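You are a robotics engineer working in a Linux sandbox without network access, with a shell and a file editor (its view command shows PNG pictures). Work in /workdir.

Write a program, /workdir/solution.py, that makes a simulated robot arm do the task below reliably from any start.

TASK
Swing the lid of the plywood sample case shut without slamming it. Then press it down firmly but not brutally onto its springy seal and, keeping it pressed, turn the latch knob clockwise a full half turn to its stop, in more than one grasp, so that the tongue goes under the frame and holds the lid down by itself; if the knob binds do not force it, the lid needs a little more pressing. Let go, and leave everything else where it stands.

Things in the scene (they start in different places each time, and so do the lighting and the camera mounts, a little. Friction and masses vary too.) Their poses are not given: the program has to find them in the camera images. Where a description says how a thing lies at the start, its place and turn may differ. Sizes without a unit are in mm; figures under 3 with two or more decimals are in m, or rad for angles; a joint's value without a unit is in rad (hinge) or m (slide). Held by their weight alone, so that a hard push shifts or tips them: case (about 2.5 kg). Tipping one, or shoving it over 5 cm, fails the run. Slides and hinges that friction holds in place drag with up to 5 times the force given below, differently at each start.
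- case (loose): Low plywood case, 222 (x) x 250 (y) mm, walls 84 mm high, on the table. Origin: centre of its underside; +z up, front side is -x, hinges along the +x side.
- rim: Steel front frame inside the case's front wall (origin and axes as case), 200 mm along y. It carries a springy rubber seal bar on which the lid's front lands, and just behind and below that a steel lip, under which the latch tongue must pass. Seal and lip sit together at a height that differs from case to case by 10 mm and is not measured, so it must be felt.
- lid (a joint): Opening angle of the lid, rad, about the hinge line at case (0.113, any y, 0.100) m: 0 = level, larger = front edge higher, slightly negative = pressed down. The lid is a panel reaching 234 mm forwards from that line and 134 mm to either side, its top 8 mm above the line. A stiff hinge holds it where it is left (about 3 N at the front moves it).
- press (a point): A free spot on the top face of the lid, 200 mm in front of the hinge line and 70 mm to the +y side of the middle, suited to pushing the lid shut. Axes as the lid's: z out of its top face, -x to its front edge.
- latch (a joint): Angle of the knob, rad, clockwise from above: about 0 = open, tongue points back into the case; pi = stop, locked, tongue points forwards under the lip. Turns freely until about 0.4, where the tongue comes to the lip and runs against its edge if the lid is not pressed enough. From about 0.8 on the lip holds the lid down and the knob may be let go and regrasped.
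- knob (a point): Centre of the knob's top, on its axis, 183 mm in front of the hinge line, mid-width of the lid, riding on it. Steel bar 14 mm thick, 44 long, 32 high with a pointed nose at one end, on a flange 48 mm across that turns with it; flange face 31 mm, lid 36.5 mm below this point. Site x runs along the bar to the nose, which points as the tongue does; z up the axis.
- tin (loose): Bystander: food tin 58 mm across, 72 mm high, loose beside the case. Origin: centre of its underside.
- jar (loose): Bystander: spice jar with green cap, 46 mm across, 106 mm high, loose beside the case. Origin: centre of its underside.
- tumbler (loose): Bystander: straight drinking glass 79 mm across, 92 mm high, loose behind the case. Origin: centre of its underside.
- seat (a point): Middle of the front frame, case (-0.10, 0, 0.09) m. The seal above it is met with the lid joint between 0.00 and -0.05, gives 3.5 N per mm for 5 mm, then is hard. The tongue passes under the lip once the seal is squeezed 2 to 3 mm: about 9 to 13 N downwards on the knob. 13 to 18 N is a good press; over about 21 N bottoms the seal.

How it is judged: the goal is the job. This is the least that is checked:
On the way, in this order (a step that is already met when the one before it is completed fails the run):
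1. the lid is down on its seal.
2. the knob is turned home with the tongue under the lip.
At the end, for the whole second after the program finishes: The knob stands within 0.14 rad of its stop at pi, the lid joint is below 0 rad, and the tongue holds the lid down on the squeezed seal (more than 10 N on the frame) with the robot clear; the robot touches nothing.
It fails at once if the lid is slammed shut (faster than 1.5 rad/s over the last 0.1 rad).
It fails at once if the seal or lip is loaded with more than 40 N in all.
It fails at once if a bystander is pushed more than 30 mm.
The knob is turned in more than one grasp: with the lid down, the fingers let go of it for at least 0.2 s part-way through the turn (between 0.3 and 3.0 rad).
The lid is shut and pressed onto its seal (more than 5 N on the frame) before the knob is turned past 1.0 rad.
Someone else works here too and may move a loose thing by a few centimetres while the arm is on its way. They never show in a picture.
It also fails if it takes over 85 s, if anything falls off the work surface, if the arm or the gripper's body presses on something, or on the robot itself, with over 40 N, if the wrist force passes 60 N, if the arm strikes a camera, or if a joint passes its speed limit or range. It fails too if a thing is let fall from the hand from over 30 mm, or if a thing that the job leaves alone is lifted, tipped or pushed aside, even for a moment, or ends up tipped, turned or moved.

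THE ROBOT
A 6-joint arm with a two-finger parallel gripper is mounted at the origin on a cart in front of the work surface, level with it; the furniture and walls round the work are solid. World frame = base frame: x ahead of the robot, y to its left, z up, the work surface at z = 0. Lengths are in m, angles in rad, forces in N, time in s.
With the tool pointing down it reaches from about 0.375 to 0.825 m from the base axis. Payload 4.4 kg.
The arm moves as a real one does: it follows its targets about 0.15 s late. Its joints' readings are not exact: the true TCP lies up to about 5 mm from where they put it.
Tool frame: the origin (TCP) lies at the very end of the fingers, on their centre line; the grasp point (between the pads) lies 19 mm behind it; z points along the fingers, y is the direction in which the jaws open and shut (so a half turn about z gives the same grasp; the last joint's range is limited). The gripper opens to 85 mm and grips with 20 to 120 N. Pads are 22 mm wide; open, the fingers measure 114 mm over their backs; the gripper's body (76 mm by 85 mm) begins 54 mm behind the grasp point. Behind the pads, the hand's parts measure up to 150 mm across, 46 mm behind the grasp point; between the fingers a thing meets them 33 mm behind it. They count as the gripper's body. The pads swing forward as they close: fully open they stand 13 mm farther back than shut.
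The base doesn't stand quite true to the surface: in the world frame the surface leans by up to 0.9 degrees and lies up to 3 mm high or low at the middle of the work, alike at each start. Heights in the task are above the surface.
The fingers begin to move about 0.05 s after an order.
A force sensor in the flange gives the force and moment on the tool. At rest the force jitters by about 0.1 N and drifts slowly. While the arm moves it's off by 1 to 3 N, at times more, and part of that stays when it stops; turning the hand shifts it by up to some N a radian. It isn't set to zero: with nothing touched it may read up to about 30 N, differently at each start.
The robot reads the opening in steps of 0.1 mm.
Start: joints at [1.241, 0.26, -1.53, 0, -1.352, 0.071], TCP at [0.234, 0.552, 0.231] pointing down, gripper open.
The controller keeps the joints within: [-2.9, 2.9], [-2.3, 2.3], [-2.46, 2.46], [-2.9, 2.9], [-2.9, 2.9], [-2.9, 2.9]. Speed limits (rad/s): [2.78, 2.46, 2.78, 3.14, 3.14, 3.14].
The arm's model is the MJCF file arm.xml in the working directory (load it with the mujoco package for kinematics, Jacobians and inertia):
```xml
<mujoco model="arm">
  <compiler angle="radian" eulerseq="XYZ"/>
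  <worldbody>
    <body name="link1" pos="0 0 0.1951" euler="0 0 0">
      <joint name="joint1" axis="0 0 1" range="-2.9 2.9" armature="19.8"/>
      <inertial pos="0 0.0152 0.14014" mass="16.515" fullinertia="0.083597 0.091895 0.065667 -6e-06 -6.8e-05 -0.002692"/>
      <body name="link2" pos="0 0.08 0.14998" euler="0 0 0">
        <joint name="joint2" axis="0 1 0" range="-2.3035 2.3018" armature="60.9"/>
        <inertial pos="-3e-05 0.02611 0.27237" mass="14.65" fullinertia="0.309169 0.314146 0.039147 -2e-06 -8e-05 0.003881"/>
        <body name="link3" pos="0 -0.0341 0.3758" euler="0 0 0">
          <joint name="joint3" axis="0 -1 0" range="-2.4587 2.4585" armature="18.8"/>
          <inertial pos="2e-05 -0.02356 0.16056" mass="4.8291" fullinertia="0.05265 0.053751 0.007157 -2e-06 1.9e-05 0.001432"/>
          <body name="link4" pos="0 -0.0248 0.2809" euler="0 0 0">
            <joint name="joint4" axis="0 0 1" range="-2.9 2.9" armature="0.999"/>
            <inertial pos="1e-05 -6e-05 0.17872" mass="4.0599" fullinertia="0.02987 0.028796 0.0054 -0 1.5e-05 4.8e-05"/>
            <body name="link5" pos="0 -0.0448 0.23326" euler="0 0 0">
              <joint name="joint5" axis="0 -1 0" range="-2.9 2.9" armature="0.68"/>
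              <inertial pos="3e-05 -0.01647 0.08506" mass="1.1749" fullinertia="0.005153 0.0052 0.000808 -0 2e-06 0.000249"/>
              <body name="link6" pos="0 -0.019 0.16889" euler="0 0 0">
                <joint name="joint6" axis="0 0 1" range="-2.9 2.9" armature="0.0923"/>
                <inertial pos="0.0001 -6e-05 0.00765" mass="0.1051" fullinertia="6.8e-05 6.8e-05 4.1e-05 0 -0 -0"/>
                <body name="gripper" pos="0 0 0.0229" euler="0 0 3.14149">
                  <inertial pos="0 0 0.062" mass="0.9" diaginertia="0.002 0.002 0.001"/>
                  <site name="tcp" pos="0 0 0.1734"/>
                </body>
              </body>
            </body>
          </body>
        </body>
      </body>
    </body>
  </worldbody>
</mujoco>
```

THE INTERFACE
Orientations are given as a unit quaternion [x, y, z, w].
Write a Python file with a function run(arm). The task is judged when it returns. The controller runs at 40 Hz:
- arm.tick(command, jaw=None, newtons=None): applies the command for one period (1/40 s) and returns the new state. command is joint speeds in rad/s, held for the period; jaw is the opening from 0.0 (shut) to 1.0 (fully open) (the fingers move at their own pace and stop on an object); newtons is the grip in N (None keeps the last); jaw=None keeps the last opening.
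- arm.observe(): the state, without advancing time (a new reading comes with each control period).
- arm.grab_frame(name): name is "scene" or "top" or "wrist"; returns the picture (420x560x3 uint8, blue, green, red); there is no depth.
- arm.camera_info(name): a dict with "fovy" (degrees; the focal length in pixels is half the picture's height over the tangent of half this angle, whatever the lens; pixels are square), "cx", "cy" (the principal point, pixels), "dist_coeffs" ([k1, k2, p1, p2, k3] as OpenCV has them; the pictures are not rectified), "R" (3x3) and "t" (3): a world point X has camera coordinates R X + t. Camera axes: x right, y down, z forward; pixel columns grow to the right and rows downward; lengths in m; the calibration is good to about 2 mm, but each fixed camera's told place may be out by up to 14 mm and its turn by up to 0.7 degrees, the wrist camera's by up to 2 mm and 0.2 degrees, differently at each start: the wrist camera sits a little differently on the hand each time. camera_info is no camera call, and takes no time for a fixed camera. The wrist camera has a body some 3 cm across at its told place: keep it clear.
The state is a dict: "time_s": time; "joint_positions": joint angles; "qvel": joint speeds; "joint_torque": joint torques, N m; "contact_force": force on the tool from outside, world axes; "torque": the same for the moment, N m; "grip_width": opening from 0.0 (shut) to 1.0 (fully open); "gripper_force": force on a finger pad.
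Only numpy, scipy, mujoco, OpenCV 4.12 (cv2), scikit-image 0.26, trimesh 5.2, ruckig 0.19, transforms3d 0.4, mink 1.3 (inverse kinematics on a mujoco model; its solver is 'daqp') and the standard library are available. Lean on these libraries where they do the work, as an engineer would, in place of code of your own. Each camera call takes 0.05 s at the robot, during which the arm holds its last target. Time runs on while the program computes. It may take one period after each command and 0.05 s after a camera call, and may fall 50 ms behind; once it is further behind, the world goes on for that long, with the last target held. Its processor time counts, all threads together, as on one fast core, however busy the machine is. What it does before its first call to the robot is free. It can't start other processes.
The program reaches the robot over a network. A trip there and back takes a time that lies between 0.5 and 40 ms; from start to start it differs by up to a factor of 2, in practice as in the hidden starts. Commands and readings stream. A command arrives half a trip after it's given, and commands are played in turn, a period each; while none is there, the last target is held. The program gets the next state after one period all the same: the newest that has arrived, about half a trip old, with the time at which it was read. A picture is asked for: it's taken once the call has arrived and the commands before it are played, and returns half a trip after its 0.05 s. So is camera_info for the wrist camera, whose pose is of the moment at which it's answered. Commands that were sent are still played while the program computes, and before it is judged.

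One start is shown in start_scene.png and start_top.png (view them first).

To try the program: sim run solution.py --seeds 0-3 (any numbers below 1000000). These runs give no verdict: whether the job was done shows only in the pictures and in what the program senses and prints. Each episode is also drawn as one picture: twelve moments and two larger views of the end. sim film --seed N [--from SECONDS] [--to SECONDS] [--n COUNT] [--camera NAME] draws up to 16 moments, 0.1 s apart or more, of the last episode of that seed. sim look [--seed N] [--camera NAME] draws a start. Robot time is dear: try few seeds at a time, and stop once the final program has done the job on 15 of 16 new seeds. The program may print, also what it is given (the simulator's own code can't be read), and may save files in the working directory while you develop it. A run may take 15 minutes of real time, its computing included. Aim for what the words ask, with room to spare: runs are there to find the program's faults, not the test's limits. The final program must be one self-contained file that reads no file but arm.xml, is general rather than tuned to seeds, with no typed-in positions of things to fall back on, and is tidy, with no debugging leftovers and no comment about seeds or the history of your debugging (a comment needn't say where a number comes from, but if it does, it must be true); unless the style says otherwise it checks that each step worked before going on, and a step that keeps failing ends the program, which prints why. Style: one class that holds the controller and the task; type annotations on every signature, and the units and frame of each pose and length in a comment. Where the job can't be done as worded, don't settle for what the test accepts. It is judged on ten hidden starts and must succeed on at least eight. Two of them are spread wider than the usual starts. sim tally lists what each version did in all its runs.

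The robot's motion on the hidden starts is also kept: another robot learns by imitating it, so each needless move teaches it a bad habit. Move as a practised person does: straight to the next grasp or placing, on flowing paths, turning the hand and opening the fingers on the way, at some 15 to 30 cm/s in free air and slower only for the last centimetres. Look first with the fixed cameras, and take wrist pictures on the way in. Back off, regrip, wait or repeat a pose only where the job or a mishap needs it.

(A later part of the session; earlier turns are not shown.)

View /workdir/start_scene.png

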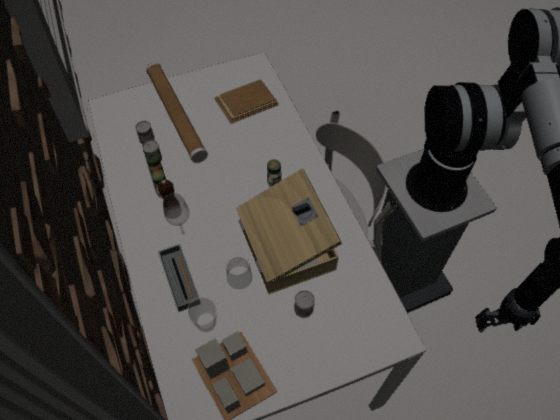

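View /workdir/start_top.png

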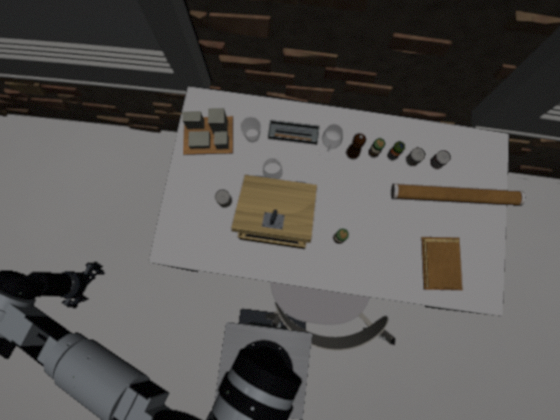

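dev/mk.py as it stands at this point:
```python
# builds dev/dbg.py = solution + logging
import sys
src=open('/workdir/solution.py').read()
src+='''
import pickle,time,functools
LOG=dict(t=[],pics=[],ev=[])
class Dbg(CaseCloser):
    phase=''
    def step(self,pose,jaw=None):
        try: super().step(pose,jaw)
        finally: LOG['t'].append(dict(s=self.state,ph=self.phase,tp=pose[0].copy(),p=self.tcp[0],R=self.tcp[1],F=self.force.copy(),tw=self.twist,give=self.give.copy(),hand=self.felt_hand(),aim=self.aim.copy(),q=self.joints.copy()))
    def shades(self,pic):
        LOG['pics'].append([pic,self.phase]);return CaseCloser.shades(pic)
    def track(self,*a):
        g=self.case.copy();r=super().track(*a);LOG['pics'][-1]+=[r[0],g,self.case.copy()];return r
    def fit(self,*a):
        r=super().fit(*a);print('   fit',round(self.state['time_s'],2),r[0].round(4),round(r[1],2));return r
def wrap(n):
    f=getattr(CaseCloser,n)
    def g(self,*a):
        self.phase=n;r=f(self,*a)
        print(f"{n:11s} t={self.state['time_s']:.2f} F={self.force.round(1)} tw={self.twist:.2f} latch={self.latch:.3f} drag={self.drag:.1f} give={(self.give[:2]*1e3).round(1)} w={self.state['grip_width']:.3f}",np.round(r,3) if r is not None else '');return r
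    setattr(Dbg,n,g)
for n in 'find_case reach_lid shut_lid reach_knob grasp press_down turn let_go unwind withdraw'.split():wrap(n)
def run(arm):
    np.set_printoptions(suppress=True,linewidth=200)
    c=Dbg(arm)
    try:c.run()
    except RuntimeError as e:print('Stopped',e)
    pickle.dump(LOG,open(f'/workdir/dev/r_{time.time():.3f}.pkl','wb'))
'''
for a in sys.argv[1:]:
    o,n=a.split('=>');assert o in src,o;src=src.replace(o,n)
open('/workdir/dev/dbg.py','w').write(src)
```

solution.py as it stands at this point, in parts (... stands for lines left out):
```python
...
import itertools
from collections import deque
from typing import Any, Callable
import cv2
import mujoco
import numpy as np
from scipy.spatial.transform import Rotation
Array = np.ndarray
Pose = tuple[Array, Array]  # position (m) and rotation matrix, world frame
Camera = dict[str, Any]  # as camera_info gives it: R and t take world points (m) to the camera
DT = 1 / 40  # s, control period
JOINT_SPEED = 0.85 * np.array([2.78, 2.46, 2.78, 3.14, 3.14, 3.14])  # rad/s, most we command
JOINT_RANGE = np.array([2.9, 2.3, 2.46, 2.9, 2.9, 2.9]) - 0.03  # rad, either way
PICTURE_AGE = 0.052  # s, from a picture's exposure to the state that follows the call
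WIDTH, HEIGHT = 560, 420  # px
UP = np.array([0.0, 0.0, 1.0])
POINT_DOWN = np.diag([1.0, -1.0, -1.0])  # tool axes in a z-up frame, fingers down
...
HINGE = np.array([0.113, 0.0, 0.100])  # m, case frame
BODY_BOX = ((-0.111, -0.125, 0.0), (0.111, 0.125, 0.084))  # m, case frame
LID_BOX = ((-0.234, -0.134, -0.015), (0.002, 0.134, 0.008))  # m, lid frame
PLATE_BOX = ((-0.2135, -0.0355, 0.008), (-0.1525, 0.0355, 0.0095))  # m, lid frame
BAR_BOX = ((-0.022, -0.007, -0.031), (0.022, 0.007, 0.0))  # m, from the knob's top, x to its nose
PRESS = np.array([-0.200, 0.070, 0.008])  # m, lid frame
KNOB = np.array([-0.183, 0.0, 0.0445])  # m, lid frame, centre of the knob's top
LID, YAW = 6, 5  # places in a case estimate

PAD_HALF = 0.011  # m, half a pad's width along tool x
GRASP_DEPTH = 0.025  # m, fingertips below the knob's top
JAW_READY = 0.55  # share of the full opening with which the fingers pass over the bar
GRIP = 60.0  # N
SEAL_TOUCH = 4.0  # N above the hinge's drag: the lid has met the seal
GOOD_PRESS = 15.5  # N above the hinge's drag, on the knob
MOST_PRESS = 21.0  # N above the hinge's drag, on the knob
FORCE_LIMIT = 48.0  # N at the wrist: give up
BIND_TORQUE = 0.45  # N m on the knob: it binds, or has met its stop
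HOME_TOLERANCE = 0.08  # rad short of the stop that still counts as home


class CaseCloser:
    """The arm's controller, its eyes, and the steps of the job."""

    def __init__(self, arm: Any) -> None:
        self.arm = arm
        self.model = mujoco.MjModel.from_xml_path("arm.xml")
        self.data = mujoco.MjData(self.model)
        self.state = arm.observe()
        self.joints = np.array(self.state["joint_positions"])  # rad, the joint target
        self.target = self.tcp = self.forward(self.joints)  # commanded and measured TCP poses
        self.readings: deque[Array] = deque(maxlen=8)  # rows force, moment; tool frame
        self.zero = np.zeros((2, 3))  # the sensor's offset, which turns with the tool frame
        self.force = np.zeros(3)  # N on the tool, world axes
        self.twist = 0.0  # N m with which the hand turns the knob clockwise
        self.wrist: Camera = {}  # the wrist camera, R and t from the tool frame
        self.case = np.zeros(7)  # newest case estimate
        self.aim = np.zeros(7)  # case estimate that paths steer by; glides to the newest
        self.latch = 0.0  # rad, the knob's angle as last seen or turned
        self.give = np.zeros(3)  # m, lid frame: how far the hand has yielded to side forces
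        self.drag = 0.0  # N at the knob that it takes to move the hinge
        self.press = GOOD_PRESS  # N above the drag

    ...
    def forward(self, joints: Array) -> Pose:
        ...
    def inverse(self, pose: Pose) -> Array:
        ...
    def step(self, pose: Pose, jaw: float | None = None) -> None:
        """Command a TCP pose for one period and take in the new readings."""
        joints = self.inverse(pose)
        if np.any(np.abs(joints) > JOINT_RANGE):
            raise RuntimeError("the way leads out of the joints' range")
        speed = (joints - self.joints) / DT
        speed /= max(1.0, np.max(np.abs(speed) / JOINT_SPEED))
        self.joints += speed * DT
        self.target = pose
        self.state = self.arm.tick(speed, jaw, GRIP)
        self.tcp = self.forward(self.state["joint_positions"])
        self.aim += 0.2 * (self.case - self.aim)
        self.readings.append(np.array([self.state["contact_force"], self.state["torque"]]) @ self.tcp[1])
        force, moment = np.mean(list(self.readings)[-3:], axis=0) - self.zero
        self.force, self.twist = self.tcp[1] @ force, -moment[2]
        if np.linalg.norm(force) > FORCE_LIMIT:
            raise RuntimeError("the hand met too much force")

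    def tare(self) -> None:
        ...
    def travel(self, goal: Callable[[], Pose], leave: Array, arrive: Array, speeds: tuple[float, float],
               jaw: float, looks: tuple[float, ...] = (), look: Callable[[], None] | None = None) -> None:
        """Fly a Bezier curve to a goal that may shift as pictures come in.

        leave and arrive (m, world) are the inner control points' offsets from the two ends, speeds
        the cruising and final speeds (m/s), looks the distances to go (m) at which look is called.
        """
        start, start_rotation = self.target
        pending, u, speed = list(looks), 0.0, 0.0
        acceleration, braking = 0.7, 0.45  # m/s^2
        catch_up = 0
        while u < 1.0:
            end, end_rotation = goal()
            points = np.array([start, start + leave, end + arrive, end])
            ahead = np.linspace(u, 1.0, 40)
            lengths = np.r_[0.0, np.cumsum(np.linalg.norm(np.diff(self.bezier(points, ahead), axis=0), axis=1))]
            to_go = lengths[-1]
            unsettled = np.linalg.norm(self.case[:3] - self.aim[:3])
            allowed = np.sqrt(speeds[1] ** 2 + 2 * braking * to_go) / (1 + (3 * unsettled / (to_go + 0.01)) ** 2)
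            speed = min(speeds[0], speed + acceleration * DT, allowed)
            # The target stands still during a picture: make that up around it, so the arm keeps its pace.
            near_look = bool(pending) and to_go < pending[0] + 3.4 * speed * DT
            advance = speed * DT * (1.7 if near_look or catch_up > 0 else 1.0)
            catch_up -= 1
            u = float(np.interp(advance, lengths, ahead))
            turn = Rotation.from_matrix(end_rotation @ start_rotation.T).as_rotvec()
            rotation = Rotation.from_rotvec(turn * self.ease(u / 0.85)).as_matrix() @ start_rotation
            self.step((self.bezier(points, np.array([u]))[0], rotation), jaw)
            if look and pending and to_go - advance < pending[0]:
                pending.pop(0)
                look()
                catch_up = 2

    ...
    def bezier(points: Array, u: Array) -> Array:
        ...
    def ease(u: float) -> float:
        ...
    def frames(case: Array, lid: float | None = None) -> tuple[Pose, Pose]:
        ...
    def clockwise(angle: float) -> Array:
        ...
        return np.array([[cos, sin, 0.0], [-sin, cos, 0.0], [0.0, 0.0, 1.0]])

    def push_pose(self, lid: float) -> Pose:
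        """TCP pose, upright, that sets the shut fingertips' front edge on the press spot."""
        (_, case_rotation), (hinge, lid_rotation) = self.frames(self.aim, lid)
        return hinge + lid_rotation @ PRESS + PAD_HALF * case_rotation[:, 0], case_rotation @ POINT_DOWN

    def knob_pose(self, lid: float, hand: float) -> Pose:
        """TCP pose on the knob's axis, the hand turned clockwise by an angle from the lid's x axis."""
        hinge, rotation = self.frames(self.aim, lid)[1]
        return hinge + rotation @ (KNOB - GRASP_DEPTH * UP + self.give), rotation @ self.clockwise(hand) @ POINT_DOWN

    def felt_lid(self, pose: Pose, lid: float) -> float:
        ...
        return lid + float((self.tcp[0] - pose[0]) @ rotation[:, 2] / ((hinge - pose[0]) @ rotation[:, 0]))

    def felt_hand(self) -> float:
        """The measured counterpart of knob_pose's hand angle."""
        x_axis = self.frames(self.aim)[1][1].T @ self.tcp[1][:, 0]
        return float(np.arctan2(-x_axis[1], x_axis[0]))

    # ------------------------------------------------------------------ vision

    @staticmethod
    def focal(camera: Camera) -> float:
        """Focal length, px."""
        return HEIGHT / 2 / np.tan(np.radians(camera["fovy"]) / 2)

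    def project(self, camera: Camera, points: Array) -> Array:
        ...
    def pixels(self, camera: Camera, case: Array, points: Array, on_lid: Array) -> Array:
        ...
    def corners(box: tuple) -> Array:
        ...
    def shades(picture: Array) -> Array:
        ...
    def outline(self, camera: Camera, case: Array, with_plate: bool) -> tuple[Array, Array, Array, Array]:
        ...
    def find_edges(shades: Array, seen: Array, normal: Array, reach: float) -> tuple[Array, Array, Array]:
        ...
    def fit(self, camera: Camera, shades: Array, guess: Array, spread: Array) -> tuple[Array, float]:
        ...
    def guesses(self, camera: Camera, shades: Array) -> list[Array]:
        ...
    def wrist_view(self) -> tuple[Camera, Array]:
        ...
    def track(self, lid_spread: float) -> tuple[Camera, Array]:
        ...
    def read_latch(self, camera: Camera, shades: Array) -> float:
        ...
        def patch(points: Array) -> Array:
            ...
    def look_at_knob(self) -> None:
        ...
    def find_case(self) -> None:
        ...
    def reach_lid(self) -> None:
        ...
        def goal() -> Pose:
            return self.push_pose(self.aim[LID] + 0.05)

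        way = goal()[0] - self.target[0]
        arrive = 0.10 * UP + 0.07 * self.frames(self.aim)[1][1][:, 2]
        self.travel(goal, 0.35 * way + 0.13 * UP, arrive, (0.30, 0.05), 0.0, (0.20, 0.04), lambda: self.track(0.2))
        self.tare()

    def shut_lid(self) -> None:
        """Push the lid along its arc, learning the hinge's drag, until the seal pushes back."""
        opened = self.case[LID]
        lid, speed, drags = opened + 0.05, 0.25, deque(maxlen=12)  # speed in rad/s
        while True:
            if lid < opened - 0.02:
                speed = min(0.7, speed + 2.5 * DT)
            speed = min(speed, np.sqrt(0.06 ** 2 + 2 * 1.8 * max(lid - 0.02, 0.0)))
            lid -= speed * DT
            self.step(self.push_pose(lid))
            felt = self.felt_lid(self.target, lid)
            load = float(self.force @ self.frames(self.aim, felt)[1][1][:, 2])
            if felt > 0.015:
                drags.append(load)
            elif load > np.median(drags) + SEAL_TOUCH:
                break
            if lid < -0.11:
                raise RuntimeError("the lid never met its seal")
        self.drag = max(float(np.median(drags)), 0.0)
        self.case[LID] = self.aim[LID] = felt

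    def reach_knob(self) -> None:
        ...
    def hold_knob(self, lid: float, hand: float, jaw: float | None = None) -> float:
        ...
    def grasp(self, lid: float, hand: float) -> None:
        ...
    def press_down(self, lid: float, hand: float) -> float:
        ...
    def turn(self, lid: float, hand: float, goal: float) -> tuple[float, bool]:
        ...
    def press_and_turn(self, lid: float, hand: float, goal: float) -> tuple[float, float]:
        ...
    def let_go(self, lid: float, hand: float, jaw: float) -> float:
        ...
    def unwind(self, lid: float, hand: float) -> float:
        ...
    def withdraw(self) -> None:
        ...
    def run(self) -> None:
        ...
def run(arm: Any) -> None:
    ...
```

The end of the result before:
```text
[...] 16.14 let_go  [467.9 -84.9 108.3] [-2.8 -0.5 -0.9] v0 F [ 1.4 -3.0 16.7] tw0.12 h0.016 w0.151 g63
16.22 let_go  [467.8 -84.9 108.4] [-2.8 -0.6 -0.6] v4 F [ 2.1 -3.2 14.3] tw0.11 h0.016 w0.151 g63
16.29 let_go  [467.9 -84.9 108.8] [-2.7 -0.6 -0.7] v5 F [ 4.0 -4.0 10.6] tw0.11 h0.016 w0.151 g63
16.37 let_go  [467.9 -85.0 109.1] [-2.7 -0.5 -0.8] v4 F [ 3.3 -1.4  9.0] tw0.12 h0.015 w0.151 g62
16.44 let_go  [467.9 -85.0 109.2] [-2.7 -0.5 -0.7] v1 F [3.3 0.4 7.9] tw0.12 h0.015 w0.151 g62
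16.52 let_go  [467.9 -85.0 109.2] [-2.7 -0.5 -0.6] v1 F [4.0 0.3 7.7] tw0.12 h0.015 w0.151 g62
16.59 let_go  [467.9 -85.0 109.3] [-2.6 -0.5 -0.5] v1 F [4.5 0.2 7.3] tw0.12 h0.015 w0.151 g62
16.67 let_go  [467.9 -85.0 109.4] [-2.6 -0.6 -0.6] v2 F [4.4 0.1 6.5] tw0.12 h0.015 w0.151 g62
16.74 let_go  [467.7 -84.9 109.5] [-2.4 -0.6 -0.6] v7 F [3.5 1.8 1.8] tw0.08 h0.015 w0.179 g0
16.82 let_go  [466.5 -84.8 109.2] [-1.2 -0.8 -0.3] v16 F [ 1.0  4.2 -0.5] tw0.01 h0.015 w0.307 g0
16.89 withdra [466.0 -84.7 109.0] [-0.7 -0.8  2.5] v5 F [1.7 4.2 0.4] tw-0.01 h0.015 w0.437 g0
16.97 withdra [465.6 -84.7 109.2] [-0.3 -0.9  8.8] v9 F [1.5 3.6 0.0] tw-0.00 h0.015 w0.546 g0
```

```bash
cd /workdir; cat > dev/lj.py <<'E'
import sys,glob,pickle,numpy as np,mujoco
np.set_printoptions(precision=1,suppress=True,linewidth=200,floatmode='fixed')
m=mujoco.MjModel.from_xml_path('arm.xml');D=mujoco.MjData(m)
L=pickle.load(open(sorted(glob.glob('dev/r_*'))[int(sys.argv[1])],'rb'))
a,b,n=float(sys.argv[2]),float(sys.argv[3]),int(sys.argv[4]);T=L['t'];I=[0,1,2,4];q0=None
for i in range(1,len(T),n):
    r=T[i];t=r['s']['time_s']
    if a<=t<=b:
        s=r['s'];D.qpos[:]=s['joint_positions'];mujoco.mj_forward(m,D)
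        if q0 is None:q0=s['joint_positions'];print(q0.round(2))
        print(f"{t:.2f} {r['ph'][:5]:5s} cmd",(r['q']-q0)[I]*1e3,'act',(s['joint_positions']-q0)[I]*1e3,'v',s['qvel'][I]*1e3,'tau',(s['joint_torque']-D.qfrc_bias)[I],r['F'])
E
python dev/lj.py -1 4.4 5.9 2; python dev/lj.py -1 6.6 8.2 3;python dev/lj.py -1 12.9 15 2
```

```text
[ 0.1  0.0 -2.0  0.0 -1.1  0.0]
4.43 shut_ cmd [ 1.0  3.7 -4.9 11.4] act [0.0 0.0 0.0 0.0] v [  8.6 109.3 -52.1 119.1] tau [ 20.0  -3.6 -20.7   5.5] [ 1.7 -0.0  2.5]
4.48 shut_ cmd [ 1.0  4.5 -5.4 12.7] act [ 0.4  4.4 -2.0  4.8] v [  8.2  64.8 -28.1  74.5] tau [ 20.6 -12.1 -21.7   5.7] [ 2.0 -0.7  3.1]
4.53 shut_ cmd [ 1.0  5.3 -6.0 14.0] act [ 0.6  6.8 -3.2  7.8] v [  5.5  30.7 -15.2  48.3] tau [ 21.1  -9.2 -23.5   6.2] [ 0.7 -1.6  3.2]
4.58 shut_ cmd [ 1.0  6.1 -6.5 15.3] act [ 0.7  7.5 -3.8  9.5] v [ 4.3 -3.0 -7.4 29.2] tau [ 21.5   2.3 -25.1   7.4] [-1.2 -1.6  3.2]
4.63 shut_ cmd [ 1.1  6.9 -7.0 16.7] act [ 0.8  7.5 -4.2 11.0] v [ 4.0  1.3 -8.9 35.9] tau [ 21.0   1.4 -26.5   7.6] [-2.9 -0.6  3.6]
4.68 shut_ cmd [ 1.1  7.7 -7.5 18.0] act [ 0.9  7.5 -4.7 12.8] v [ 3.6  0.7 -9.5 34.1] tau [ 20.7   2.1 -27.3   7.5] [-3.3 -0.4  3.7]
4.73 shut_ cmd [ 1.1  8.6 -8.0 19.3] act [ 1.0  7.5 -5.2 14.5] v [ -0.5  -1.8 -10.3  27.7] tau [ 20.6   4.3 -27.5   7.5] [-3.2 -0.3  3.9]
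4.78 shut_ cmd [ 1.1  9.4 -8.5 20.6] act [ 1.1  7.5 -5.8 15.9] v [ -2.1   0.7 -15.4  31.2] tau [ 20.6   8.0 -27.2   7.5] [-3.1 -0.4  3.4]
4.83 shut_ cmd [ 1.1 10.2 -9.0 22.0] act [ 1.1  7.5 -6.4 17.4] v [ -0.3  -0.7 -16.4  30.0] tau [ 20.7  13.2 -26.8   7.5] [-3.3 -0.3  3.4]
4.88 shut_ cmd [ 1.1 11.1 -9.5 23.3] act [ 1.1  7.5 -7.1 18.8] v [ -0.5   0.5 -15.9  29.1] tau [ 20.7  19.7 -26.5   7.5] [-3.2 -0.2  3.4]
4.93 shut_ cmd [  1.1  11.9 -10.0  24.6] act [ 1.2  7.5 -7.7 20.1] v [ -0.4  -1.7 -10.8  26.8] tau [ 20.7  27.6 -26.3   7.5] [-3.1  0.1  3.3]
4.98 shut_ cmd [  1.2  12.8 -10.5  25.9] act [ 1.2  7.5 -8.3 21.5] v [  1.3   0.7 -12.7  26.1] tau [ 20.7  36.9 -26.3   7.6] [-3.3  0.3  3.1]
5.03 shut_ cmd [  1.2  13.6 -10.9  27.3] act [ 1.2  7.5 -8.8 22.9] v [-0.4  4.9 -7.8 25.3] tau [ 20.6  45.5 -26.4   7.6] [-3.4  0.0  3.2]
5.08 shut_ cmd [  1.2  14.5 -11.4  28.6] act [ 1.2  7.9 -9.3 24.2] v [ 1.1 12.1 -8.8 29.9] tau [ 20.6  47.9 -26.7   7.6] [-3.3 -0.0  3.5]
5.13 shut_ cmd [  1.2  15.4 -11.8  29.9] act [ 1.2  8.8 -9.7 25.6] v [ 3.9 21.5 -8.1 30.3] tau [ 20.5  46.6 -26.8   7.6] [-3.6 -0.1  3.7]
5.18 shut_ cmd [  1.2  16.2 -12.3  31.2] act [  1.2  10.2 -10.2  27.1] v [ 1.7 27.4 -9.5 34.6] tau [ 20.5  43.1 -27.1   7.2] [-3.4 -0.3  3.7]
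5.23 shut_ cmd [  1.2  17.1 -12.7  32.6] act [  1.2  11.8 -10.6  28.7] v [ 0.9 35.4 -6.3 30.9] tau [ 20.5  38.7 -27.6   6.7] [-2.0 -0.2  4.0]
5.28 shut_ cmd [  1.2  18.0 -13.1  33.9] act [  1.2  13.5 -10.9  30.3] v [ 0.5 32.9 -4.7 28.2] tau [ 20.5  34.7 -28.3   6.2] [-0.2  0.0  3.9]
5.33 shut_ cmd [  1.3  18.9 -13.6  35.2] act [  1.3  15.1 -11.3  31.9] v [-1.7 30.2 -5.6 31.8] tau [ 20.4  32.0 -29.2   5.8] [1.2 0.5 3.1]
5.38 shut_ cmd [  1.3  19.8 -14.0  36.6] act [  1.3  16.5 -11.6  33.3] v [-1.8 26.4 -6.9 26.8] tau [ 20.4  30.9 -29.9   5.5] [1.9 1.1 4.0]
5.43 shut_ cmd [  1.3  20.8 -14.4  37.9] act [  1.3  17.7 -11.9  34.6] v [-1.6 20.7 -3.2 23.2] tau [ 20.3  31.9 -31.1   5.5] [2.5 1.0 6.5]
5.48 reach cmd [  1.3  20.5 -14.3  37.6] act [  1.3  18.6 -12.2  35.7] v [ 1.9 16.4 -7.1 19.3] tau [ 20.3  34.7 -31.9   5.8] [1.9 0.5 9.1]
5.53 reach cmd [  1.2  17.2 -12.7  32.6] act [  1.3  19.4 -12.5  36.7] v [-4.3 11.3 -6.6 17.9] tau [ 20.3  35.4 -32.0   6.1] [ 0.9  0.6 11.2]
5.58 reach cmd [ 1.0 11.2 -9.9 23.9] act [  1.3  19.9 -12.7  37.0] v [-0.5  8.0 -5.3 -2.6] tau [ 20.0  23.7 -29.6   5.6] [-0.3  1.1 13.4]
5.63 reach cmd [ 0.2  2.6 -5.8 11.5] act [  1.4  19.9 -12.7  37.0] v [ 0.5 -2.5 -0.0  0.6] tau [ 19.1  -6.3 -22.7   1.3] [-1.3  2.3 14.9]
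5.68 reach cmd [-1.7 -8.2 -0.3 -4.3] act [  1.4  19.9 -12.7  37.0] v [-2.3 -3.9 -4.1  5.3] tau [ 16.5 -56.8  -9.3  -7.4] [-1.0  2.9 11.2]
5.73 reach cmd [ -5.5 -21.0   6.7 -23.1] act [  1.4  18.9 -12.8  32.5] v [   1.7  -40.0   -0.1 -193.2] tau [   9.1 -101.7   10.9   -9.6] [0.8 1.4 3.4]
5.78 reach cmd [-11.6 -34.3  14.4 -42.5] act [  1.4  15.1 -12.8  19.0] v [  -3.1 -111.1    8.3 -325.7] tau [  -7.7 -140.2   41.2   -8.0] [ 0.6  0.2 -0.0]
5.83 reach cmd [-20.1 -46.7  22.1 -60.3] act [  1.3   7.4 -11.1   1.9] v [ -11.8 -195.8   66.7 -348.4] tau [ -32.4 -145.5   56.7   -6.9] [-0.0  0.6 -1.3]
5.88 reach cmd [-31.5 -57.9  29.5 -75.8] act [ -0.2  -4.3  -6.3 -15.2] v [ -57.3 -263.0  121.0 -341.4] tau [ -43.0 -113.3   52.3   -7.2] [-0.1  0.3 -1.1]
[-0.1 -0.0 -2.0  0.0 -1.1  0.0]
6.62 grasp cmd [ -2.8  10.5 -10.1  21.0] act [0.0 0.0 0.0 0.0] v [-17.0 160.5 -94.0 200.7] tau [-14.1 -21.6 -17.2   6.2] [-1.4  0.6 -0.5]
6.69 grasp cmd [ -2.9  10.6 -10.1  21.0] act [-0.6  9.1 -5.5 11.3] v [ -1.0  80.1 -48.2 102.6] tau [-19.0 -34.1 -15.4   6.1] [ 0.9  0.5 -0.1]
6.77 grasp cmd [ -3.0  10.6 -10.1  21.0] act [-0.9 12.1 -7.8 16.5] v [ -8.8   0.1 -12.6  44.7] tau [-20.8 -18.5 -18.6   6.3] [-0.3 -0.0 -0.1]
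6.84 grasp cmd [ -3.0  10.6 -10.1  21.0] act [-1.2 12.1 -8.0 18.8] v [-4.0 -0.0  1.1 22.5] tau [-21.3 -22.8 -23.2   6.3] [-0.5 -0.0  0.2]
6.92 grasp cmd [ -3.0  10.6 -10.1  21.0] act [-1.5 12.1 -7.9 19.6] v [ 5.1  2.3 -4.7  9.8] tau [-20.5 -26.3 -24.4   6.4] [-0.9  3.7  7.8]
6.99 press cmd [ -3.0  10.6 -10.1  21.0] act [-2.0 12.1 -8.0 19.7] v [-4.8 -2.8 -2.2  1.3] tau [-17.9 -26.5 -24.5   6.9] [-3.0 -2.8 12.1]
7.07 press cmd [ -3.1   9.7 -11.5  22.8] act [-2.1 12.1 -8.0 19.7] v [-2.5 -2.7 -0.2  1.4] tau [-19.7 -27.3 -25.1   7.1] [-2.7  0.9 12.0]
7.14 press cmd [ -3.2   8.8 -12.9  24.6] act [-2.1 12.1 -8.0 19.7] v [-1.2 -0.0  2.0  2.3] tau [-20.4 -32.9 -29.6   8.2] [-2.7  1.0 11.9]
7.22 press cmd [ -3.3   7.9 -14.4  26.5] act [-2.1 12.1 -8.1 20.2] v [ 0.3 -1.6 -9.3  4.4] tau [-21.1 -38.8 -33.7   9.2] [-5.7  1.7 12.3]
7.29 press cmd [ -3.4   6.9 -15.9  28.2] act [-2.1 11.5 -9.2 21.7] v [ -1.4 -12.9 -20.7  25.6] tau [-21.8 -36.0 -31.0   8.9] [-6.8  2.1 13.0]
7.37 press cmd [ -3.5   6.0 -17.3  29.7] act [ -2.1  10.5 -10.9  23.7] v [ -1.9 -15.6 -23.8  27.5] tau [-22.3 -31.8 -29.6   8.5] [-6.0  1.6 14.3]
7.44 press cmd [ -3.5   5.3 -18.3  30.8] act [ -2.1   9.1 -12.5  25.5] v [ -2.3 -16.0 -17.5  19.7] tau [-22.7 -28.0 -29.5   8.4] [-5.7  1.7 14.8]
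7.52 press cmd [ -3.6   4.7 -19.2  31.8] act [ -2.1   7.9 -13.8  26.9] v [ -0.2 -14.7 -14.9  15.6] tau [-22.9 -25.7 -29.5   8.4] [-5.1  2.0 14.8]
7.59 press cmd [ -3.6   4.2 -20.0  32.7] act [ -2.1   7.0 -14.9  28.1] v [  2.1 -12.3 -12.4  16.1] tau [-23.1 -25.6 -29.7   8.4] [-4.9  2.7 15.0]
7.67 press cmd [ -3.6   3.6 -20.9  33.7] act [ -2.1   6.3 -15.8  29.2] v [ -1.9  -7.1 -10.2  13.8] tau [-23.2 -26.7 -30.1   8.4] [-4.7  3.0 15.2]
7.74 press cmd [ -3.6   3.1 -21.7  34.5] act [ -2.1   5.8 -16.6  30.2] v [ 3.4 -7.4 -9.3 12.9] tau [-23.3 -27.7 -30.5   8.4] [-4.5  3.3 15.7]
7.82 press cmd [ -3.6   2.7 -22.3  35.3] act [ -2.1   5.3 -17.4  31.2] v [ 2.0 -7.3 -9.7 11.6] tau [-23.3 -28.0 -30.7   8.3] [-4.5  3.5 16.1]
7.89 press cmd [ -3.5   2.3 -22.9  35.9] act [ -2.1   4.8 -18.1  32.1] v [ -1.7  -7.8 -10.1  10.1] tau [-23.2 -27.7 -30.8   8.3] [-4.4  3.5 16.9]
7.97 turn  cmd [ -3.5   2.2 -23.0  35.9] act [ -2.1   4.3 -18.8  32.8] v [-2.1 -8.2 -6.9  3.0] tau [-23.0 -26.8 -30.7   8.2] [-4.4  3.7 17.1]
8.04 turn  cmd [ -3.4   2.1 -23.1  35.9] act [ -2.1   3.9 -19.3  33.4] v [-4.0 -2.5 -6.7  2.6] tau [-22.6 -25.6 -30.4   8.1] [-4.1  3.6 17.4]
8.12 turn  cmd [ -3.3   2.0 -23.2  35.9] act [ -2.1   3.6 -19.6  34.2] v [-1.9 -5.4 -1.3 -3.3] tau [-22.1 -25.7 -30.8   7.3] [-3.2  2.9 15.9]
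8.19 turn  cmd [ -3.3   1.9 -23.3  35.9] act [ -2.1   3.5 -19.7  34.2] v [ 0.6 -0.2  2.8 -3.6] tau [-21.7 -26.8 -30.9   7.4] [-3.8  2.6 15.9]
[-0.1  0.0 -2.1  0.0 -1.0 -1.7]
12.92 grasp cmd [ 0.5  0.8  0.8 -0.5] act [0.0 0.0 0.0 0.0] v [ 8.1 -3.8  3.3 -1.0] tau [21.1 33.1 32.6 -6.7] [ 0.1 -0.3  0.1]
12.97 grasp cmd [ 0.5  0.8  0.8 -0.5] act [ 0.4  0.0  0.2 -0.0] v [ 9.5  4.4  8.6 -1.9] tau [19.7 33.6 30.1 -6.8] [-0.1 -0.5  0.1]
13.02 grasp cmd [ 0.5  0.8  0.8 -0.5] act [ 0.7  0.0  0.9 -0.1] v [  4.0   0.7   9.7 -48.9] tau [19.4 34.1 26.7 -6.9] [-0.5 -0.6  0.3]
13.07 grasp cmd [ 0.5  0.8  0.8 -0.5] act [ 0.8  0.0  1.3 -1.7] v [-0.4  5.1 10.2 -3.2] tau [20.8 34.4 26.3 -4.3] [ 0.8 -1.2  0.6]
13.12 press cmd [ 0.5  0.8  0.8 -0.5] act [ 0.7  0.0  1.4 -1.8] v [ 1.8  1.2 -1.5 -3.9] tau [20.7 34.8 27.5 -4.0] [ 1.0 -2.4 -7.7]
13.17 press cmd [ 0.4 -0.6 -1.5  2.3] act [ 0.7  0.0  1.4 -1.8] v [-3.2  1.8  1.5 -3.4] tau [20.5 35.2 27.5 -3.6] [-0.3 -2.6 -9.5]
13.22 press cmd [ 0.2 -1.9 -3.7  5.2] act [ 0.8  0.0  1.4 -1.8] v [1.2 0.1 0.5 0.3] tau [19.8 30.5 23.7 -2.4] [-0.2 -0.5 -9.5]
13.27 press cmd [ 0.0 -3.3 -6.0  8.0] act [ 0.8  0.0  1.4 -1.8] v [-2.4 -1.1  0.3  2.4] tau [18.6 20.7 15.0  0.2] [ -0.0   0.9 -10.2]
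13.32 press cmd [-0.1 -4.7 -8.2 10.9] act [ 0.8  0.0  1.4 -1.8] v [-3.1  0.4  1.5  2.7] tau [17.2  8.5  3.5  4.2] [ -0.1   0.8 -10.4]
13.37 press cmd [ -0.3  -6.1 -10.4  13.7] act [ 0.8  0.0  1.4 -1.7] v [ 2.1  1.0 -1.9 17.1] tau [ 15.6  -5.6 -10.3   8.3] [ -1.1   0.9 -10.1]
13.42 press cmd [ -0.5  -7.4 -12.7  16.6] act [0.7 0.1 1.4 0.5] v [-3.1  3.0  1.0 75.0] tau [ 13.8 -21.5 -26.0   9.4] [-5.3  0.0 -9.9]
13.47 press cmd [ -0.7  -8.9 -15.0  19.4] act [ 0.8 -0.0  0.8  4.9] v [ -2.4  -2.5 -20.2  73.8] tau [ 11.9 -39.4 -34.6   8.6] [-7.1  0.7 -3.5]
13.52 press cmd [ -0.8 -10.4 -17.4  22.3] act [ 0.8 -0.3 -0.7  7.4] v [  1.0 -13.0 -37.9  53.1] tau [ 10.9 -42.2 -34.5   9.9] [-10.4   2.6  15.4]
13.57 press cmd [ -0.9 -11.3 -18.8  23.7] act [ 0.8 -1.2 -2.7 10.2] v [  1.3 -23.9 -43.7  54.1] tau [  9.8 -39.9 -34.1   9.8] [-10.3   3.6  21.0]
13.62 turn  cmd [ -0.8 -11.6 -19.0  23.7] act [ 0.8 -2.6 -5.0 13.0] v [  1.1 -33.2 -47.2  56.0] tau [  9.1 -33.8 -32.7   9.6] [-10.2   3.6  23.0]
13.67 turn  cmd [ -0.8 -11.8 -19.2  23.7] act [ 0.8 -4.3 -7.1 15.3] v [  0.0 -35.0 -35.5  36.2] tau [  9.2 -23.0 -30.5   9.4] [-10.1   3.7  27.6]
13.72 turn  cmd [ -0.7 -12.0 -19.4  23.7] act [ 0.8 -5.9 -8.6 16.7] v [ -0.5 -32.3 -27.2  21.3] tau [  9.5 -15.1 -29.5   9.2] [-9.4  4.0 27.3]
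13.77 turn  cmd [ -0.6 -12.2 -19.6  23.7] act [ 0.8 -7.1 -9.7 17.7] v [  1.6 -16.7 -18.8  18.3] tau [  9.9 -14.0 -28.2   8.8] [-7.7  3.7 19.3]
13.82 turn  cmd [ -0.6 -12.3 -19.8  23.7] act [  0.8  -7.8 -10.4  18.6] v [ -0.3  -8.4 -10.1  17.0] tau [ 10.3 -17.0 -28.0   8.1] [-6.4  3.8 15.9]
13.87 turn  cmd [ -0.5 -12.4 -19.9  23.7] act [  0.8  -8.0 -10.7  19.2] v [-1.3  0.7 -4.3 11.2] tau [ 10.7 -20.6 -29.7   7.7] [-5.6  4.4 17.4]
13.92 turn  cmd [ -0.4 -12.5 -20.0  23.7] act [  0.8  -8.0 -10.7  19.6] v [1.2 2.6 0.4 4.9] tau [ 11.1 -22.8 -31.2   7.4] [-4.7  4.8 18.1]
13.97 turn  cmd [ -0.3 -12.6 -20.1  23.7] act [  0.8  -8.0 -10.7  20.0] v [ 1.4 -1.4 -3.0  8.6] tau [ 11.5 -23.7 -31.9   6.8] [-3.8  4.6 17.8]
14.02 turn  cmd [ -0.3 -12.7 -20.2  23.7] act [  0.8  -8.0 -10.7  20.6] v [-1.4  1.0  4.6  8.9] tau [ 11.9 -24.4 -32.5   6.1] [-1.7  4.6 17.6]
14.07 turn  cmd [ -0.2 -12.7 -20.2  23.7] act [  0.8  -8.0 -10.7  21.1] v [-0.1  2.9 -1.3 12.4] tau [ 12.3 -25.0 -32.9   5.5] [ 0.3  3.6 16.5]
14.12 turn  cmd [ -0.2 -12.7 -20.2  23.7] act [  0.8  -8.0 -10.6  21.6] v [ 1.1  1.0 -1.5 10.6] tau [ 12.7 -25.3 -33.2   4.8] [ 2.0  2.1 15.9]
14.17 turn  cmd [ -0.2 -12.7 -20.1  23.7] act [  0.8  -8.0 -10.6  22.2] v [-0.1 -3.3  1.4 12.3] tau [ 13.0 -25.4 -33.3   4.1] [ 4.2  0.3 14.9]
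14.22 turn  cmd [ -0.1 -12.6 -20.0  23.7] act [  0.7  -8.0 -10.6  22.7] v [-2.2 -1.2 -1.1 12.4] tau [ 13.2 -25.3 -33.3   3.4] [ 5.6 -2.7 14.0]
14.27 turn  cmd [ -0.2 -12.4 -19.9  23.7] act [  0.8  -8.0 -10.6  23.1] v [-0.6 -0.4 -3.1  4.4] tau [ 13.3 -24.8 -33.1   3.0] [ 6.6 -4.5 12.5]
14.32 turn  cmd [ -0.3 -12.2 -19.7  23.7] act [  0.8  -8.0 -10.6  23.3] v [ 0.8 -0.0 -1.0  1.2] tau [ 13.2 -23.9 -32.6   2.9] [ 7.6 -2.4 11.9]
14.37 turn  cmd [ -0.3 -12.0 -19.5  23.7] act [  0.7  -8.0 -10.6  23.3] v [0.1 1.3 2.0 1.5] tau [ 12.9 -22.5 -31.9   2.9] [ 7.6 -2.5 12.3]
14.42 turn  cmd [ -0.3 -11.8 -19.2  23.7] act [  0.7  -8.0 -10.6  23.3] v [-0.6 -0.2 -2.8 -0.9] tau [ 12.7 -21.0 -31.0   2.9] [ 7.4 -3.1 12.7]
14.47 turn  cmd [ -0.4 -11.6 -19.0  23.7] act [  0.7  -8.0 -10.6  23.3] v [-1.5 -0.6  0.6 -0.6] tau [ 12.5 -19.3 -30.0   2.9] [ 7.5 -3.4 13.3]
14.52 turn  cmd [ -0.4 -11.4 -18.8  23.7] act [  0.7  -8.0 -10.6  23.3] v [0.5 0.2 2.2 0.8] tau [ 12.2 -17.7 -29.0   2.9] [ 7.1 -3.7 14.4]
14.57 turn  cmd [ -0.5 -11.2 -18.6  23.7] act [  0.7  -8.0 -10.6  23.3] v [-1.2  1.2 -1.2 -1.8] tau [ 12.0 -16.1 -27.9   2.8] [ 6.3 -4.6 14.5]
14.62 turn  cmd [ -0.5 -11.0 -18.4  23.7] act [  0.7  -8.0 -10.6  23.3] v [-0.3  0.6  0.1 -0.8] tau [ 11.7 -14.5 -26.9   2.8] [ 6.1 -5.2 15.1]
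14.67 turn  cmd [ -0.6 -10.8 -18.2  23.7] act [  0.7  -8.0 -10.6  23.3] v [ 3.9 -1.9 -4.6 -0.3] tau [ 11.3 -13.0 -26.0   2.8] [ 5.7 -5.3 15.6]
14.72 turn  cmd [ -0.7 -10.7 -18.1  23.6] act [  0.7  -8.0 -10.6  23.2] v [-4.0  1.8 -0.3  2.3] tau [ 10.9 -11.6 -25.0   2.8] [ 5.2 -5.4 16.4]
14.77 turn  cmd [ -0.8 -10.5 -17.9  23.6] act [  0.7  -8.0 -10.6  23.3] v [-1.3  2.8  2.0  1.6] tau [ 10.4 -10.2 -24.1   2.8] [ 5.8 -4.4 15.9]
14.82 turn  cmd [ -0.9 -10.3 -17.7  23.6] act [  0.7  -8.0 -10.6  23.3] v [-0.1 -3.0 -2.5 -1.1] tau [  9.9  -8.8 -23.3   2.8] [ 6.9 -3.8 14.5]
14.87 turn  cmd [ -0.9 -10.2 -17.5  23.6] act [  0.7  -8.0 -10.6  23.3] v [ 2.3 -1.0  0.1 -3.9] tau [  9.4  -7.5 -22.4   2.8] [ 5.7 -4.7 13.9]
14.92 turn  cmd [ -1.0 -10.0 -17.4  23.6] act [  0.7  -8.0 -10.6  23.2] v [-2.7  0.8 -1.0  2.0] tau [  9.0  -6.0 -21.5   2.8] [ 5.3 -5.6 14.2]
14.97 turn  cmd [ -1.1  -9.8 -17.2  23.6] act [  0.7  -8.0 -10.6  23.2] v [ 1.0 -1.6  3.3 -1.3] tau [  8.6  -4.6 -20.6   2.7] [ 4.4 -5.7 14.7]
```

```bash
cd /workdir; cat > dev/ed.py <<'E'
s=open('solution.py').read()
def rep(a,b):
    global s
    assert s.count(a)==1,a
    s=s.replace(a,b)
rep('''GRASP_DEPTH = 0.025  # m, fingertips below the knob's top''','''GRASP_DEPTH = 0.023  # m, fingertips below the knob's top''')
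rep('''GRIP = 60.0  # N
''','''GRIP = 50.0  # N
CREEP = 0.004  # m/s, the hand's descent while it grips and presses; sticky joints jerk if they stop
''')
rep('''BIND_TORQUE = 0.45  # N m on the knob: it binds, or has met its stop
''','''BIND_TORQUE = 0.2  # N m above the knob's free friction: it binds, or has met its stop
MOST_TORQUE = 0.8  # N m, the limit until that friction is known
''')
rep('''        self.give = np.zeros(3)  # m, lid frame: how far the hand has yielded to side forces
''','''        self.hand = 0.0  # rad, the hand's commanded turn, clockwise from the lid's x axis
        self.give = np.zeros(3)  # m, lid frame: the hand's yield to side forces (x, y) and press (z)
        self.friction: list[float] = []  # N m, the first readings of the knob turning freely
        self.force_limit = FORCE_LIMIT
''')
rep("> FORCE_LIMIT:","> self.force_limit:")
a=s.index("    def knob_pose(");b=s.index("    # ------------------------------------------------------------------ vision")
s=s[:a]+'''    def knob_pose(self) -> Pose:
        """TCP pose astride the knob, on its axis, at the commanded hand angle."""
        hinge, rotation = self.frames(self.aim)[1]
        position = hinge + rotation @ (KNOB - GRASP_DEPTH * UP + self.give)
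        return position, rotation @ self.clockwise(self.hand) @ POINT_DOWN

    def felt_hand(self) -> float:
        """The hand's measured turn (rad), clockwise from the lid's x axis."""
        x_axis = self.frames(self.aim)[1][1].T @ self.tcp[1][:, 0]
        return float(np.arctan2(-x_axis[1], x_axis[0]))

'''+s[b:]
rep('''            self.step((self.bezier(points, np.array([u]))[0], rotation), jaw)
''','''            position = self.bezier(points, np.array([u]))[0]
            self.step((position, rotation), jaw if np.linalg.norm(position - start) > 0.025 else None)
''')
a=s.index("    def shut_lid(")
s=s[:a]+'''    def shut_lid(self) -> bool:
        """Push the lid along its arc, learning the hinge's drag. True once the seal pushes back."""
        opened = self.case[LID]
        lid, speed = opened + 0.05, 0.25  # rad and rad/s, commanded
        loads: deque[float] = deque(maxlen=24)  # N, square to the lid
        while lid > -0.11:
            if lid < opened - 0.02:
                speed = min(0.7, speed + 2.5 * DT)
            speed = min(speed, np.sqrt(0.055 ** 2 + 3.6 * max(lid - 0.015, 0.0)))
            lid -= speed * DT
            self.step(self.push_pose(lid))
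            normal = self.frames(self.aim, lid)[1][1][:, 2]
            felt = lid + (self.tcp[0] - self.target[0]) @ normal / (-PRESS[0] - PAD_HALF)
            loads.append(self.force @ normal)
            self.drag = max(float(np.median(loads)), 0.0)
            if felt < 0.02 and loads[-1] > self.drag + SEAL_TOUCH:
                self.case[LID] = self.aim[LID] = felt
                return True
        return False

    def reach_knob(self, hop: float) -> None:
        """Come down astride the knob over an arch (hop, m), opening the fingers and looking on the way."""
        def goal() -> Pose:
            self.hand = self.latch if self.latch < 1.2 else self.latch - np.pi
            return self.knob_pose()

        self.give[:] = 0.0
        self.travel(goal, hop * UP, 0.07 * UP, (0.17, 0.01), JAW_READY, (0.025,), self.look_at_knob)

    def hold_knob(self, descent: float = 0.0, jaw: float | None = None) -> float:
        """One period on the knob's axis, sinking (m/s) and yielding to side forces. Returns the press, N."""
        force = self.frames(self.aim)[1][1].T @ self.force
        side = np.linalg.norm(force[:2])
        if side > 3.0:
            self.give[:2] += 2.5e-4 * DT * force[:2] * (side - 3.0) / side
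        self.give[2] -= descent * DT
        self.step(self.knob_pose(), jaw)
        return float(force[2]) - self.drag

    def grasp(self) -> bool:
        """Close the fingers, zeroing the force sensor just before they touch. True if they hold the bar."""
        widths: deque[float] = deque(maxlen=3)
        for _ in range(40):
            self.hold_knob(CREEP, 0.0)
            widths.append(self.state["grip_width"])
            if widths[-1] > 0.27:
                self.tare()
            elif len(widths) == 3 and np.ptp(widths) < 0.004:
                break
        return 0.11 < widths[-1] < 0.22

    def press_down(self) -> None:
        """Sink on with the knob until the seal carries the wanted press."""
        for _ in range(160):
            # The arm lags, and adds about 2 N after it is told to stop.
            if self.hold_knob(CREEP) > self.press - 2.0:
                return
        raise RuntimeError("the lid does not take the press")

    def turn(self, goal: float) -> bool:
        """Turn the knob to a latch angle, pressed, and slowly at the lip and the stop. False if it resists."""
        ahead, start, speed = self.latch - self.hand, self.felt_hand(), 0.0
        while self.latch < goal:
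            to_lip = max(0.36 - self.latch, self.latch - 0.52, 0.0)
            to_end = max(min(np.pi - 0.03, goal) - self.latch, 0.0)
            speed = min(1.5, speed + 5.0 * DT, np.sqrt(0.3 ** 2 + 8.0 * to_lip), np.sqrt(0.12 ** 2 + 5.0 * to_end))
            self.hand += speed * DT
            self.latch = self.hand + ahead
            lacking = self.press - 2.0 - (self.force[2] - self.drag)
            self.hold_knob(float(np.clip(2e-4 * lacking, 0.0, 0.001)))
            if len(self.friction) < 4 and self.felt_hand() > start + 0.03:
                self.friction.append(self.twist)
            if self.twist > (np.median(self.friction) + BIND_TORQUE if self.friction else MOST_TORQUE):
                self.hand = self.felt_hand()
                self.latch = self.hand + ahead
                return False
        return True

    def press_and_turn(self, goal: float) -> None:
        """Press and turn to a latch angle or the stop; where the knob binds, ease it back and press more."""
        self.press_down()
        while not self.turn(goal) and self.latch < np.pi - HOME_TOLERANCE:
            if self.press >= MOST_PRESS:
                raise RuntimeError(f"the knob binds at {self.latch:.2f} rad however the lid is pressed")
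            self.press = min(self.press + 2.75, MOST_PRESS)
            for _ in range(12):
                self.hand -= 0.008
                self.latch -= 0.008
                self.hold_knob()
            self.press_down()

    def let_go(self, jaw: float) -> None:
        """Let the lagging hand finish its turn, then open the fingers until they are off the bar."""
        for _ in range(3):
            self.hold_knob()
        for _ in range(60):
            self.step(self.target, jaw)
            if self.state["grip_width"] > 0.22:
                return
        raise RuntimeError("the fingers did not open")

    def unwind(self) -> None:
        """Turn the open hand back half a turn round the knob, ending on its way down for the next grasp."""
        hand, height = self.hand, self.give[2]
        for u in np.linspace(0.0, 1.0, 77)[1:]:
            self.hand = hand - np.pi * self.ease(u)
            self.give[2] = height + 0.003 * u + 0.008 * np.sin(np.pi * u)
            self.step(self.knob_pose(), 1.0 if u < 0.78 else JAW_READY)

    def rise(self, height: float) -> None:
        """Lift the hand straight up by a height (m) and let it come to rest."""
        position, rotation = self.target
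        lift = height * UP
        self.travel(lambda: (position + lift, rotation), lift / 3, -lift / 3, (0.2, 0.01), JAW_READY)
        for _ in range(4):
            self.step(self.target)

    def close_case(self) -> None:
        """Reach the lid and push it onto its seal."""
        for _ in range(3):
            self.reach_lid()
            if self.shut_lid():
                return
            self.rise(0.25)
            self.track(0.4)
        raise RuntimeError("the lid was never felt to meet its seal")

    def lock_case(self) -> None:
        """Turn the knob home, a quarter turn to a grasp, and check it with a last picture."""
        self.reach_knob(0.07)
        for _ in range(5):
            held, first_quarter = self.grasp(), self.latch < 1.2
            if held:
                self.press_and_turn(np.pi / 2 if first_quarter else np.pi + 0.15)
            if held and first_quarter:
                self.let_go(1.0)
                self.unwind()
                continue
            self.let_go(JAW_READY)
            self.rise(0.08)
            self.look_at_knob()
            if self.latch > np.pi - HOME_TOLERANCE and self.case[LID] < 0.01:
                return
            self.reach_knob(0.0)
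        raise RuntimeError(f"the knob stays at {self.latch:.2f} rad, the lid at {self.case[LID]:.3f} rad")

    def run(self) -> None:
        """Do the job; if a step keeps failing, say why and draw back from the case."""
        try:
            self.find_case()
            self.close_case()
            self.lock_case()
            print(f"Latched: the knob is seen at {self.latch:.2f} rad, the lid at {self.case[LID]:.3f} rad.")
        except RuntimeError as error:
            print(f"Stopped: {error}.")
            if self.tcp[0][2] < 0.2:
                self.force_limit = np.inf
                self.let_go(JAW_READY)
                self.rise(0.08)


def run(arm: Any) -> None:
    """Entry point."""
    CaseCloser(arm).run()
'''
open('solution.py','w').write(s)
E
python dev/ed.py; sed -i 's/unwind withdraw/unwind rise/' dev/mk.py; python dev/mk.py; sim run dev/dbg.py --seeds 0-3
```

```text
seed 0: stopped at 5.57 s: the program stopped with an error, or used up its computing time (5.57 s, 0.07 s of it while the program computed)
  peaks (forces smoothed over 0.04 s; joint_speed as a share of its limit): {'wrist_N': 8.38, 'joint_speed': 0.26}
  printed:
    Traceback (most recent call last):
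      File "/workdir/dev/dbg.py", line 582, in run
        try:c.run()
            ~~~~~^^
      File "/workdir/dev/dbg.py", line 544, in run
        self.close_case()
        ~~~~~~~~~~~~~~~^^
      File "/workdir/dev/dbg.py", line 515, in close_case
        if self.shut_lid():
           ~~~~~~~~~~~~~^^
      File "/workdir/dev/dbg.py", line 576, in g
        print(f"{n:11s} t={self.state['time_s']:.2f} F={self.force.round(1)} tw={self.twist:.2f} latch={self.latch:.3f} drag={self.drag:.1f} give={(self.give[:2]*1e3).round(1)} w={self.state['grip_width']:.3f}",np.round(r,3) if r is not None else '');return r
                                                                                                                                                                                                                   ~~~~~~~~^^^^^
    numpy._core._exceptions._UFuncOutputCastingError: Cannot cast ufunc 'multiply' output from dtype('float64') to dtype('bool') with casting rule 'same_kind'
       fit 0.0 [ 0.5454 -0.0848 -0.0009  0.0007 -0.0004  0.0022  0.662 ] 0.97
       fit 0.0 [ 0.5179 -0.0811 -0.0018  0.0009  0.0019 -0.0084  0.679 ] 0.88
    find_case   t=0.00 F=[0. 0. 0.] tw=0.00 latch=0.000 drag=0.0 give=[0. 0.] w=1.000 
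       fit 2.1 [ 0.5333 -0.0902 -0.0042  0.001   0.0002 -0.0041  0.6562] 1.0
       fit 2.71 [ 0.5328 -0.0837 -0.0028  0.0105 -0.0004  0.0041  0.674 ] 0.9
    reach_lid   t=3.06 F=[ 1.1  3.6 -0.4] tw=0.00 latch=0.000 drag=0.0 give=[0. 0.] w=0.000 
seed 1: stopped at 5.13 s: the program stopped with an error, or used up its computing time (5.13 s)
  peaks (forces smoothed over 0.04 s; joint_speed as a share of its limit): {'wrist_N': 8.6, 'joint_speed': 0.23}
  printed:
    Traceback (most recent call last):
      File "/workdir/dev/dbg.py", line 582, in run
        try:c.run()
            ~~~~~^^
      File "/workdir/dev/dbg.py", line 544, in run
        self.close_case()
        ~~~~~~~~~~~~~~~^^
      File "/workdir/dev/dbg.py", line 515, in close_case
        if self.shut_lid():
           ~~~~~~~~~~~~~^^
      File "/workdir/dev/dbg.py", line 576, in g
        print(f"{n:11s} t={self.state['time_s']:.2f} F={self.force.round(1)} tw={self.twist:.2f} latch={self.latch:.3f} drag={self.drag:.1f} give={(self.give[:2]*1e3).round(1)} w={self.state['grip_width']:.3f}",np.round(r,3) if r is not None else '');return r
                                                                                                                                                                                                                   ~~~~~~~~^^^^^
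    numpy._core._exceptions._UFuncOutputCastingError: Cannot cast ufunc 'multiply' output from dtype('float64') to dtype('bool') with casting rule 'same_kind'
       fit 0.0 [ 0.5745  0.0666 -0.0009  0.0003 -0.0005 -0.0905  0.4589] 0.95
       fit 0.0 [ 0.5939  0.0556 -0.0021  0.0005  0.0017 -0.0946  0.4585] 0.94
    find_case   t=0.00 F=[0. 0. 0.] tw=0.00 latch=0.000 drag=0.0 give=[0. 0.] w=1.000 
       fit 1.73 [ 0.5929  0.046  -0.0014  0.0004  0.0004 -0.0959  0.4587] 0.72
       fit 2.32 [ 0.5799  0.0513 -0.0016  0.0072  0.0005 -0.0881  0.4712] 0.93
    reach_lid   t=2.76 F=[ 3.3 -4.8  0.4] tw=-0.05 latch=0.000 drag=0.0 give=[0. 0.] w=0.000 
seed 2: stopped at 5.08 s: the program stopped with an error, or used up its computing time (5.08 s)
  peaks (forces smoothed over 0.04 s; joint_speed as a share of its limit): {'wrist_N': 11.87, 'joint_speed': 0.27}
  printed:
    Traceback (most recent call last):
      File "/workdir/dev/dbg.py", line 582, in run
        try:c.run()
            ~~~~~^^
      File "/workdir/dev/dbg.py", line 544, in run
        self.close_case()
        ~~~~~~~~~~~~~~~^^
      File "/workdir/dev/dbg.py", line 515, in close_case
        if self.shut_lid():
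           ~~~~~~~~~~~~~^^
      File "/workdir/dev/dbg.py", line 576, in g
        print(f"{n:11s} t={self.state['time_s']:.2f} F={self.force.round(1)} tw={self.twist:.2f} latch={self.latch:.3f} drag={self.drag:.1f} give={(self.give[:2]*1e3).round(1)} w={self.state['grip_width']:.3f}",np.round(r,3) if r is not None else '');return r
                                                                                                                                                                                                                   ~~~~~~~~^^^^^
    numpy._core._exceptions._UFuncOutputCastingError: Cannot cast ufunc 'multiply' output from dtype('float64') to dtype('bool') with casting rule 'same_kind'
       fit 0.0 [ 0.5359 -0.0709 -0.0006  0.0004 -0.0007  0.0699  0.565 ] 0.97
       fit 0.0 [ 0.5215 -0.0489 -0.0016  0.001   0.0012  0.0492  0.58  ] 0.84
    find_case   t=0.00 F=[0. 0. 0.] tw=0.00 latch=0.000 drag=0.0 give=[0. 0.] w=1.000 
       fit 1.98 [ 0.5172 -0.0803 -0.0039  0.0004 -0.0003  0.0539  0.5613] 1.0
       fit 2.57 [ 0.5172 -0.0751 -0.0038  0.0068 -0.0003  0.0613  0.5858] 0.92
    reach_lid   t=2.96 F=[ 0.4 -3.3 -0.4] tw=0.01 latch=0.000 drag=0.0 give=[0. 0.] w=0.000 
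seed 3: stopped at 4.83 s: the program stopped with an error, or used up its computing time (4.83 s)
  peaks (forces smoothed over 0.04 s; joint_speed as a share of its limit): {'wrist_N': 9.66, 'joint_speed': 0.25}
  printed:
    Traceback (most recent call last):
      File "/workdir/dev/dbg.py", line 582, in run
        try:c.run()
            ~~~~~^^
      File "/workdir/dev/dbg.py", line 544, in run
        self.close_case()
        ~~~~~~~~~~~~~~~^^
      File "/workdir/dev/dbg.py", line 515, in close_case
        if self.shut_lid():
           ~~~~~~~~~~~~~^^
      File "/workdir/dev/dbg.py", line 576, in g
        print(f"{n:11s} t={self.state['time_s']:.2f} F={self.force.round(1)} tw={self.twist:.2f} latch={self.latch:.3f} drag={self.drag:.1f} give={(self.give[:2]*1e3).round(1)} w={self.state['grip_width']:.3f}",np.round(r,3) if r is not None else '');return r
                                                                                                                                                                                                                   ~~~~~~~~^^^^^
    numpy._core._exceptions._UFuncOutputCastingError: Cannot cast ufunc 'multiply' output from dtype('float64') to dtype('bool') with casting rule 'same_kind'
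       fit 0.0 [ 0.5392 -0.0068 -0.0007  0.0002 -0.0005 -0.2189  0.3681] 0.99
       fit 0.0 [ 0.5444 -0.0007 -0.0011  0.0014 -0.002  -0.2093  0.351 ] 1.0
    find_case   t=0.00 F=[0. 0. 0.] tw=0.00 latch=0.000 drag=0.0 give=[0. 0.] w=1.000 
       fit 1.8 [ 0.5351  0.0022 -0.      0.0058 -0.0047 -0.2242  0.3865] 1.0
       fit 2.39 [ 0.5358  0.0051 -0.0011  0.0125 -0.0043 -0.2195  0.3818] 0.93
    reach_lid   t=2.76 F=[ 3.4  2.2 -0.3] tw=0.02 latch=0.000 drag=0.0 give=[0. 0.] w=0.000 
seed 0 drawn, picture: /workdir/pics/film_15_0.png
seed 1 drawn, picture: /workdir/pics/film_15_1.png
seed 2 drawn, picture: /workdir/pics/film_15_2.png
seed 3 drawn, picture: /workdir/pics/film_15_3.png
4 run
```

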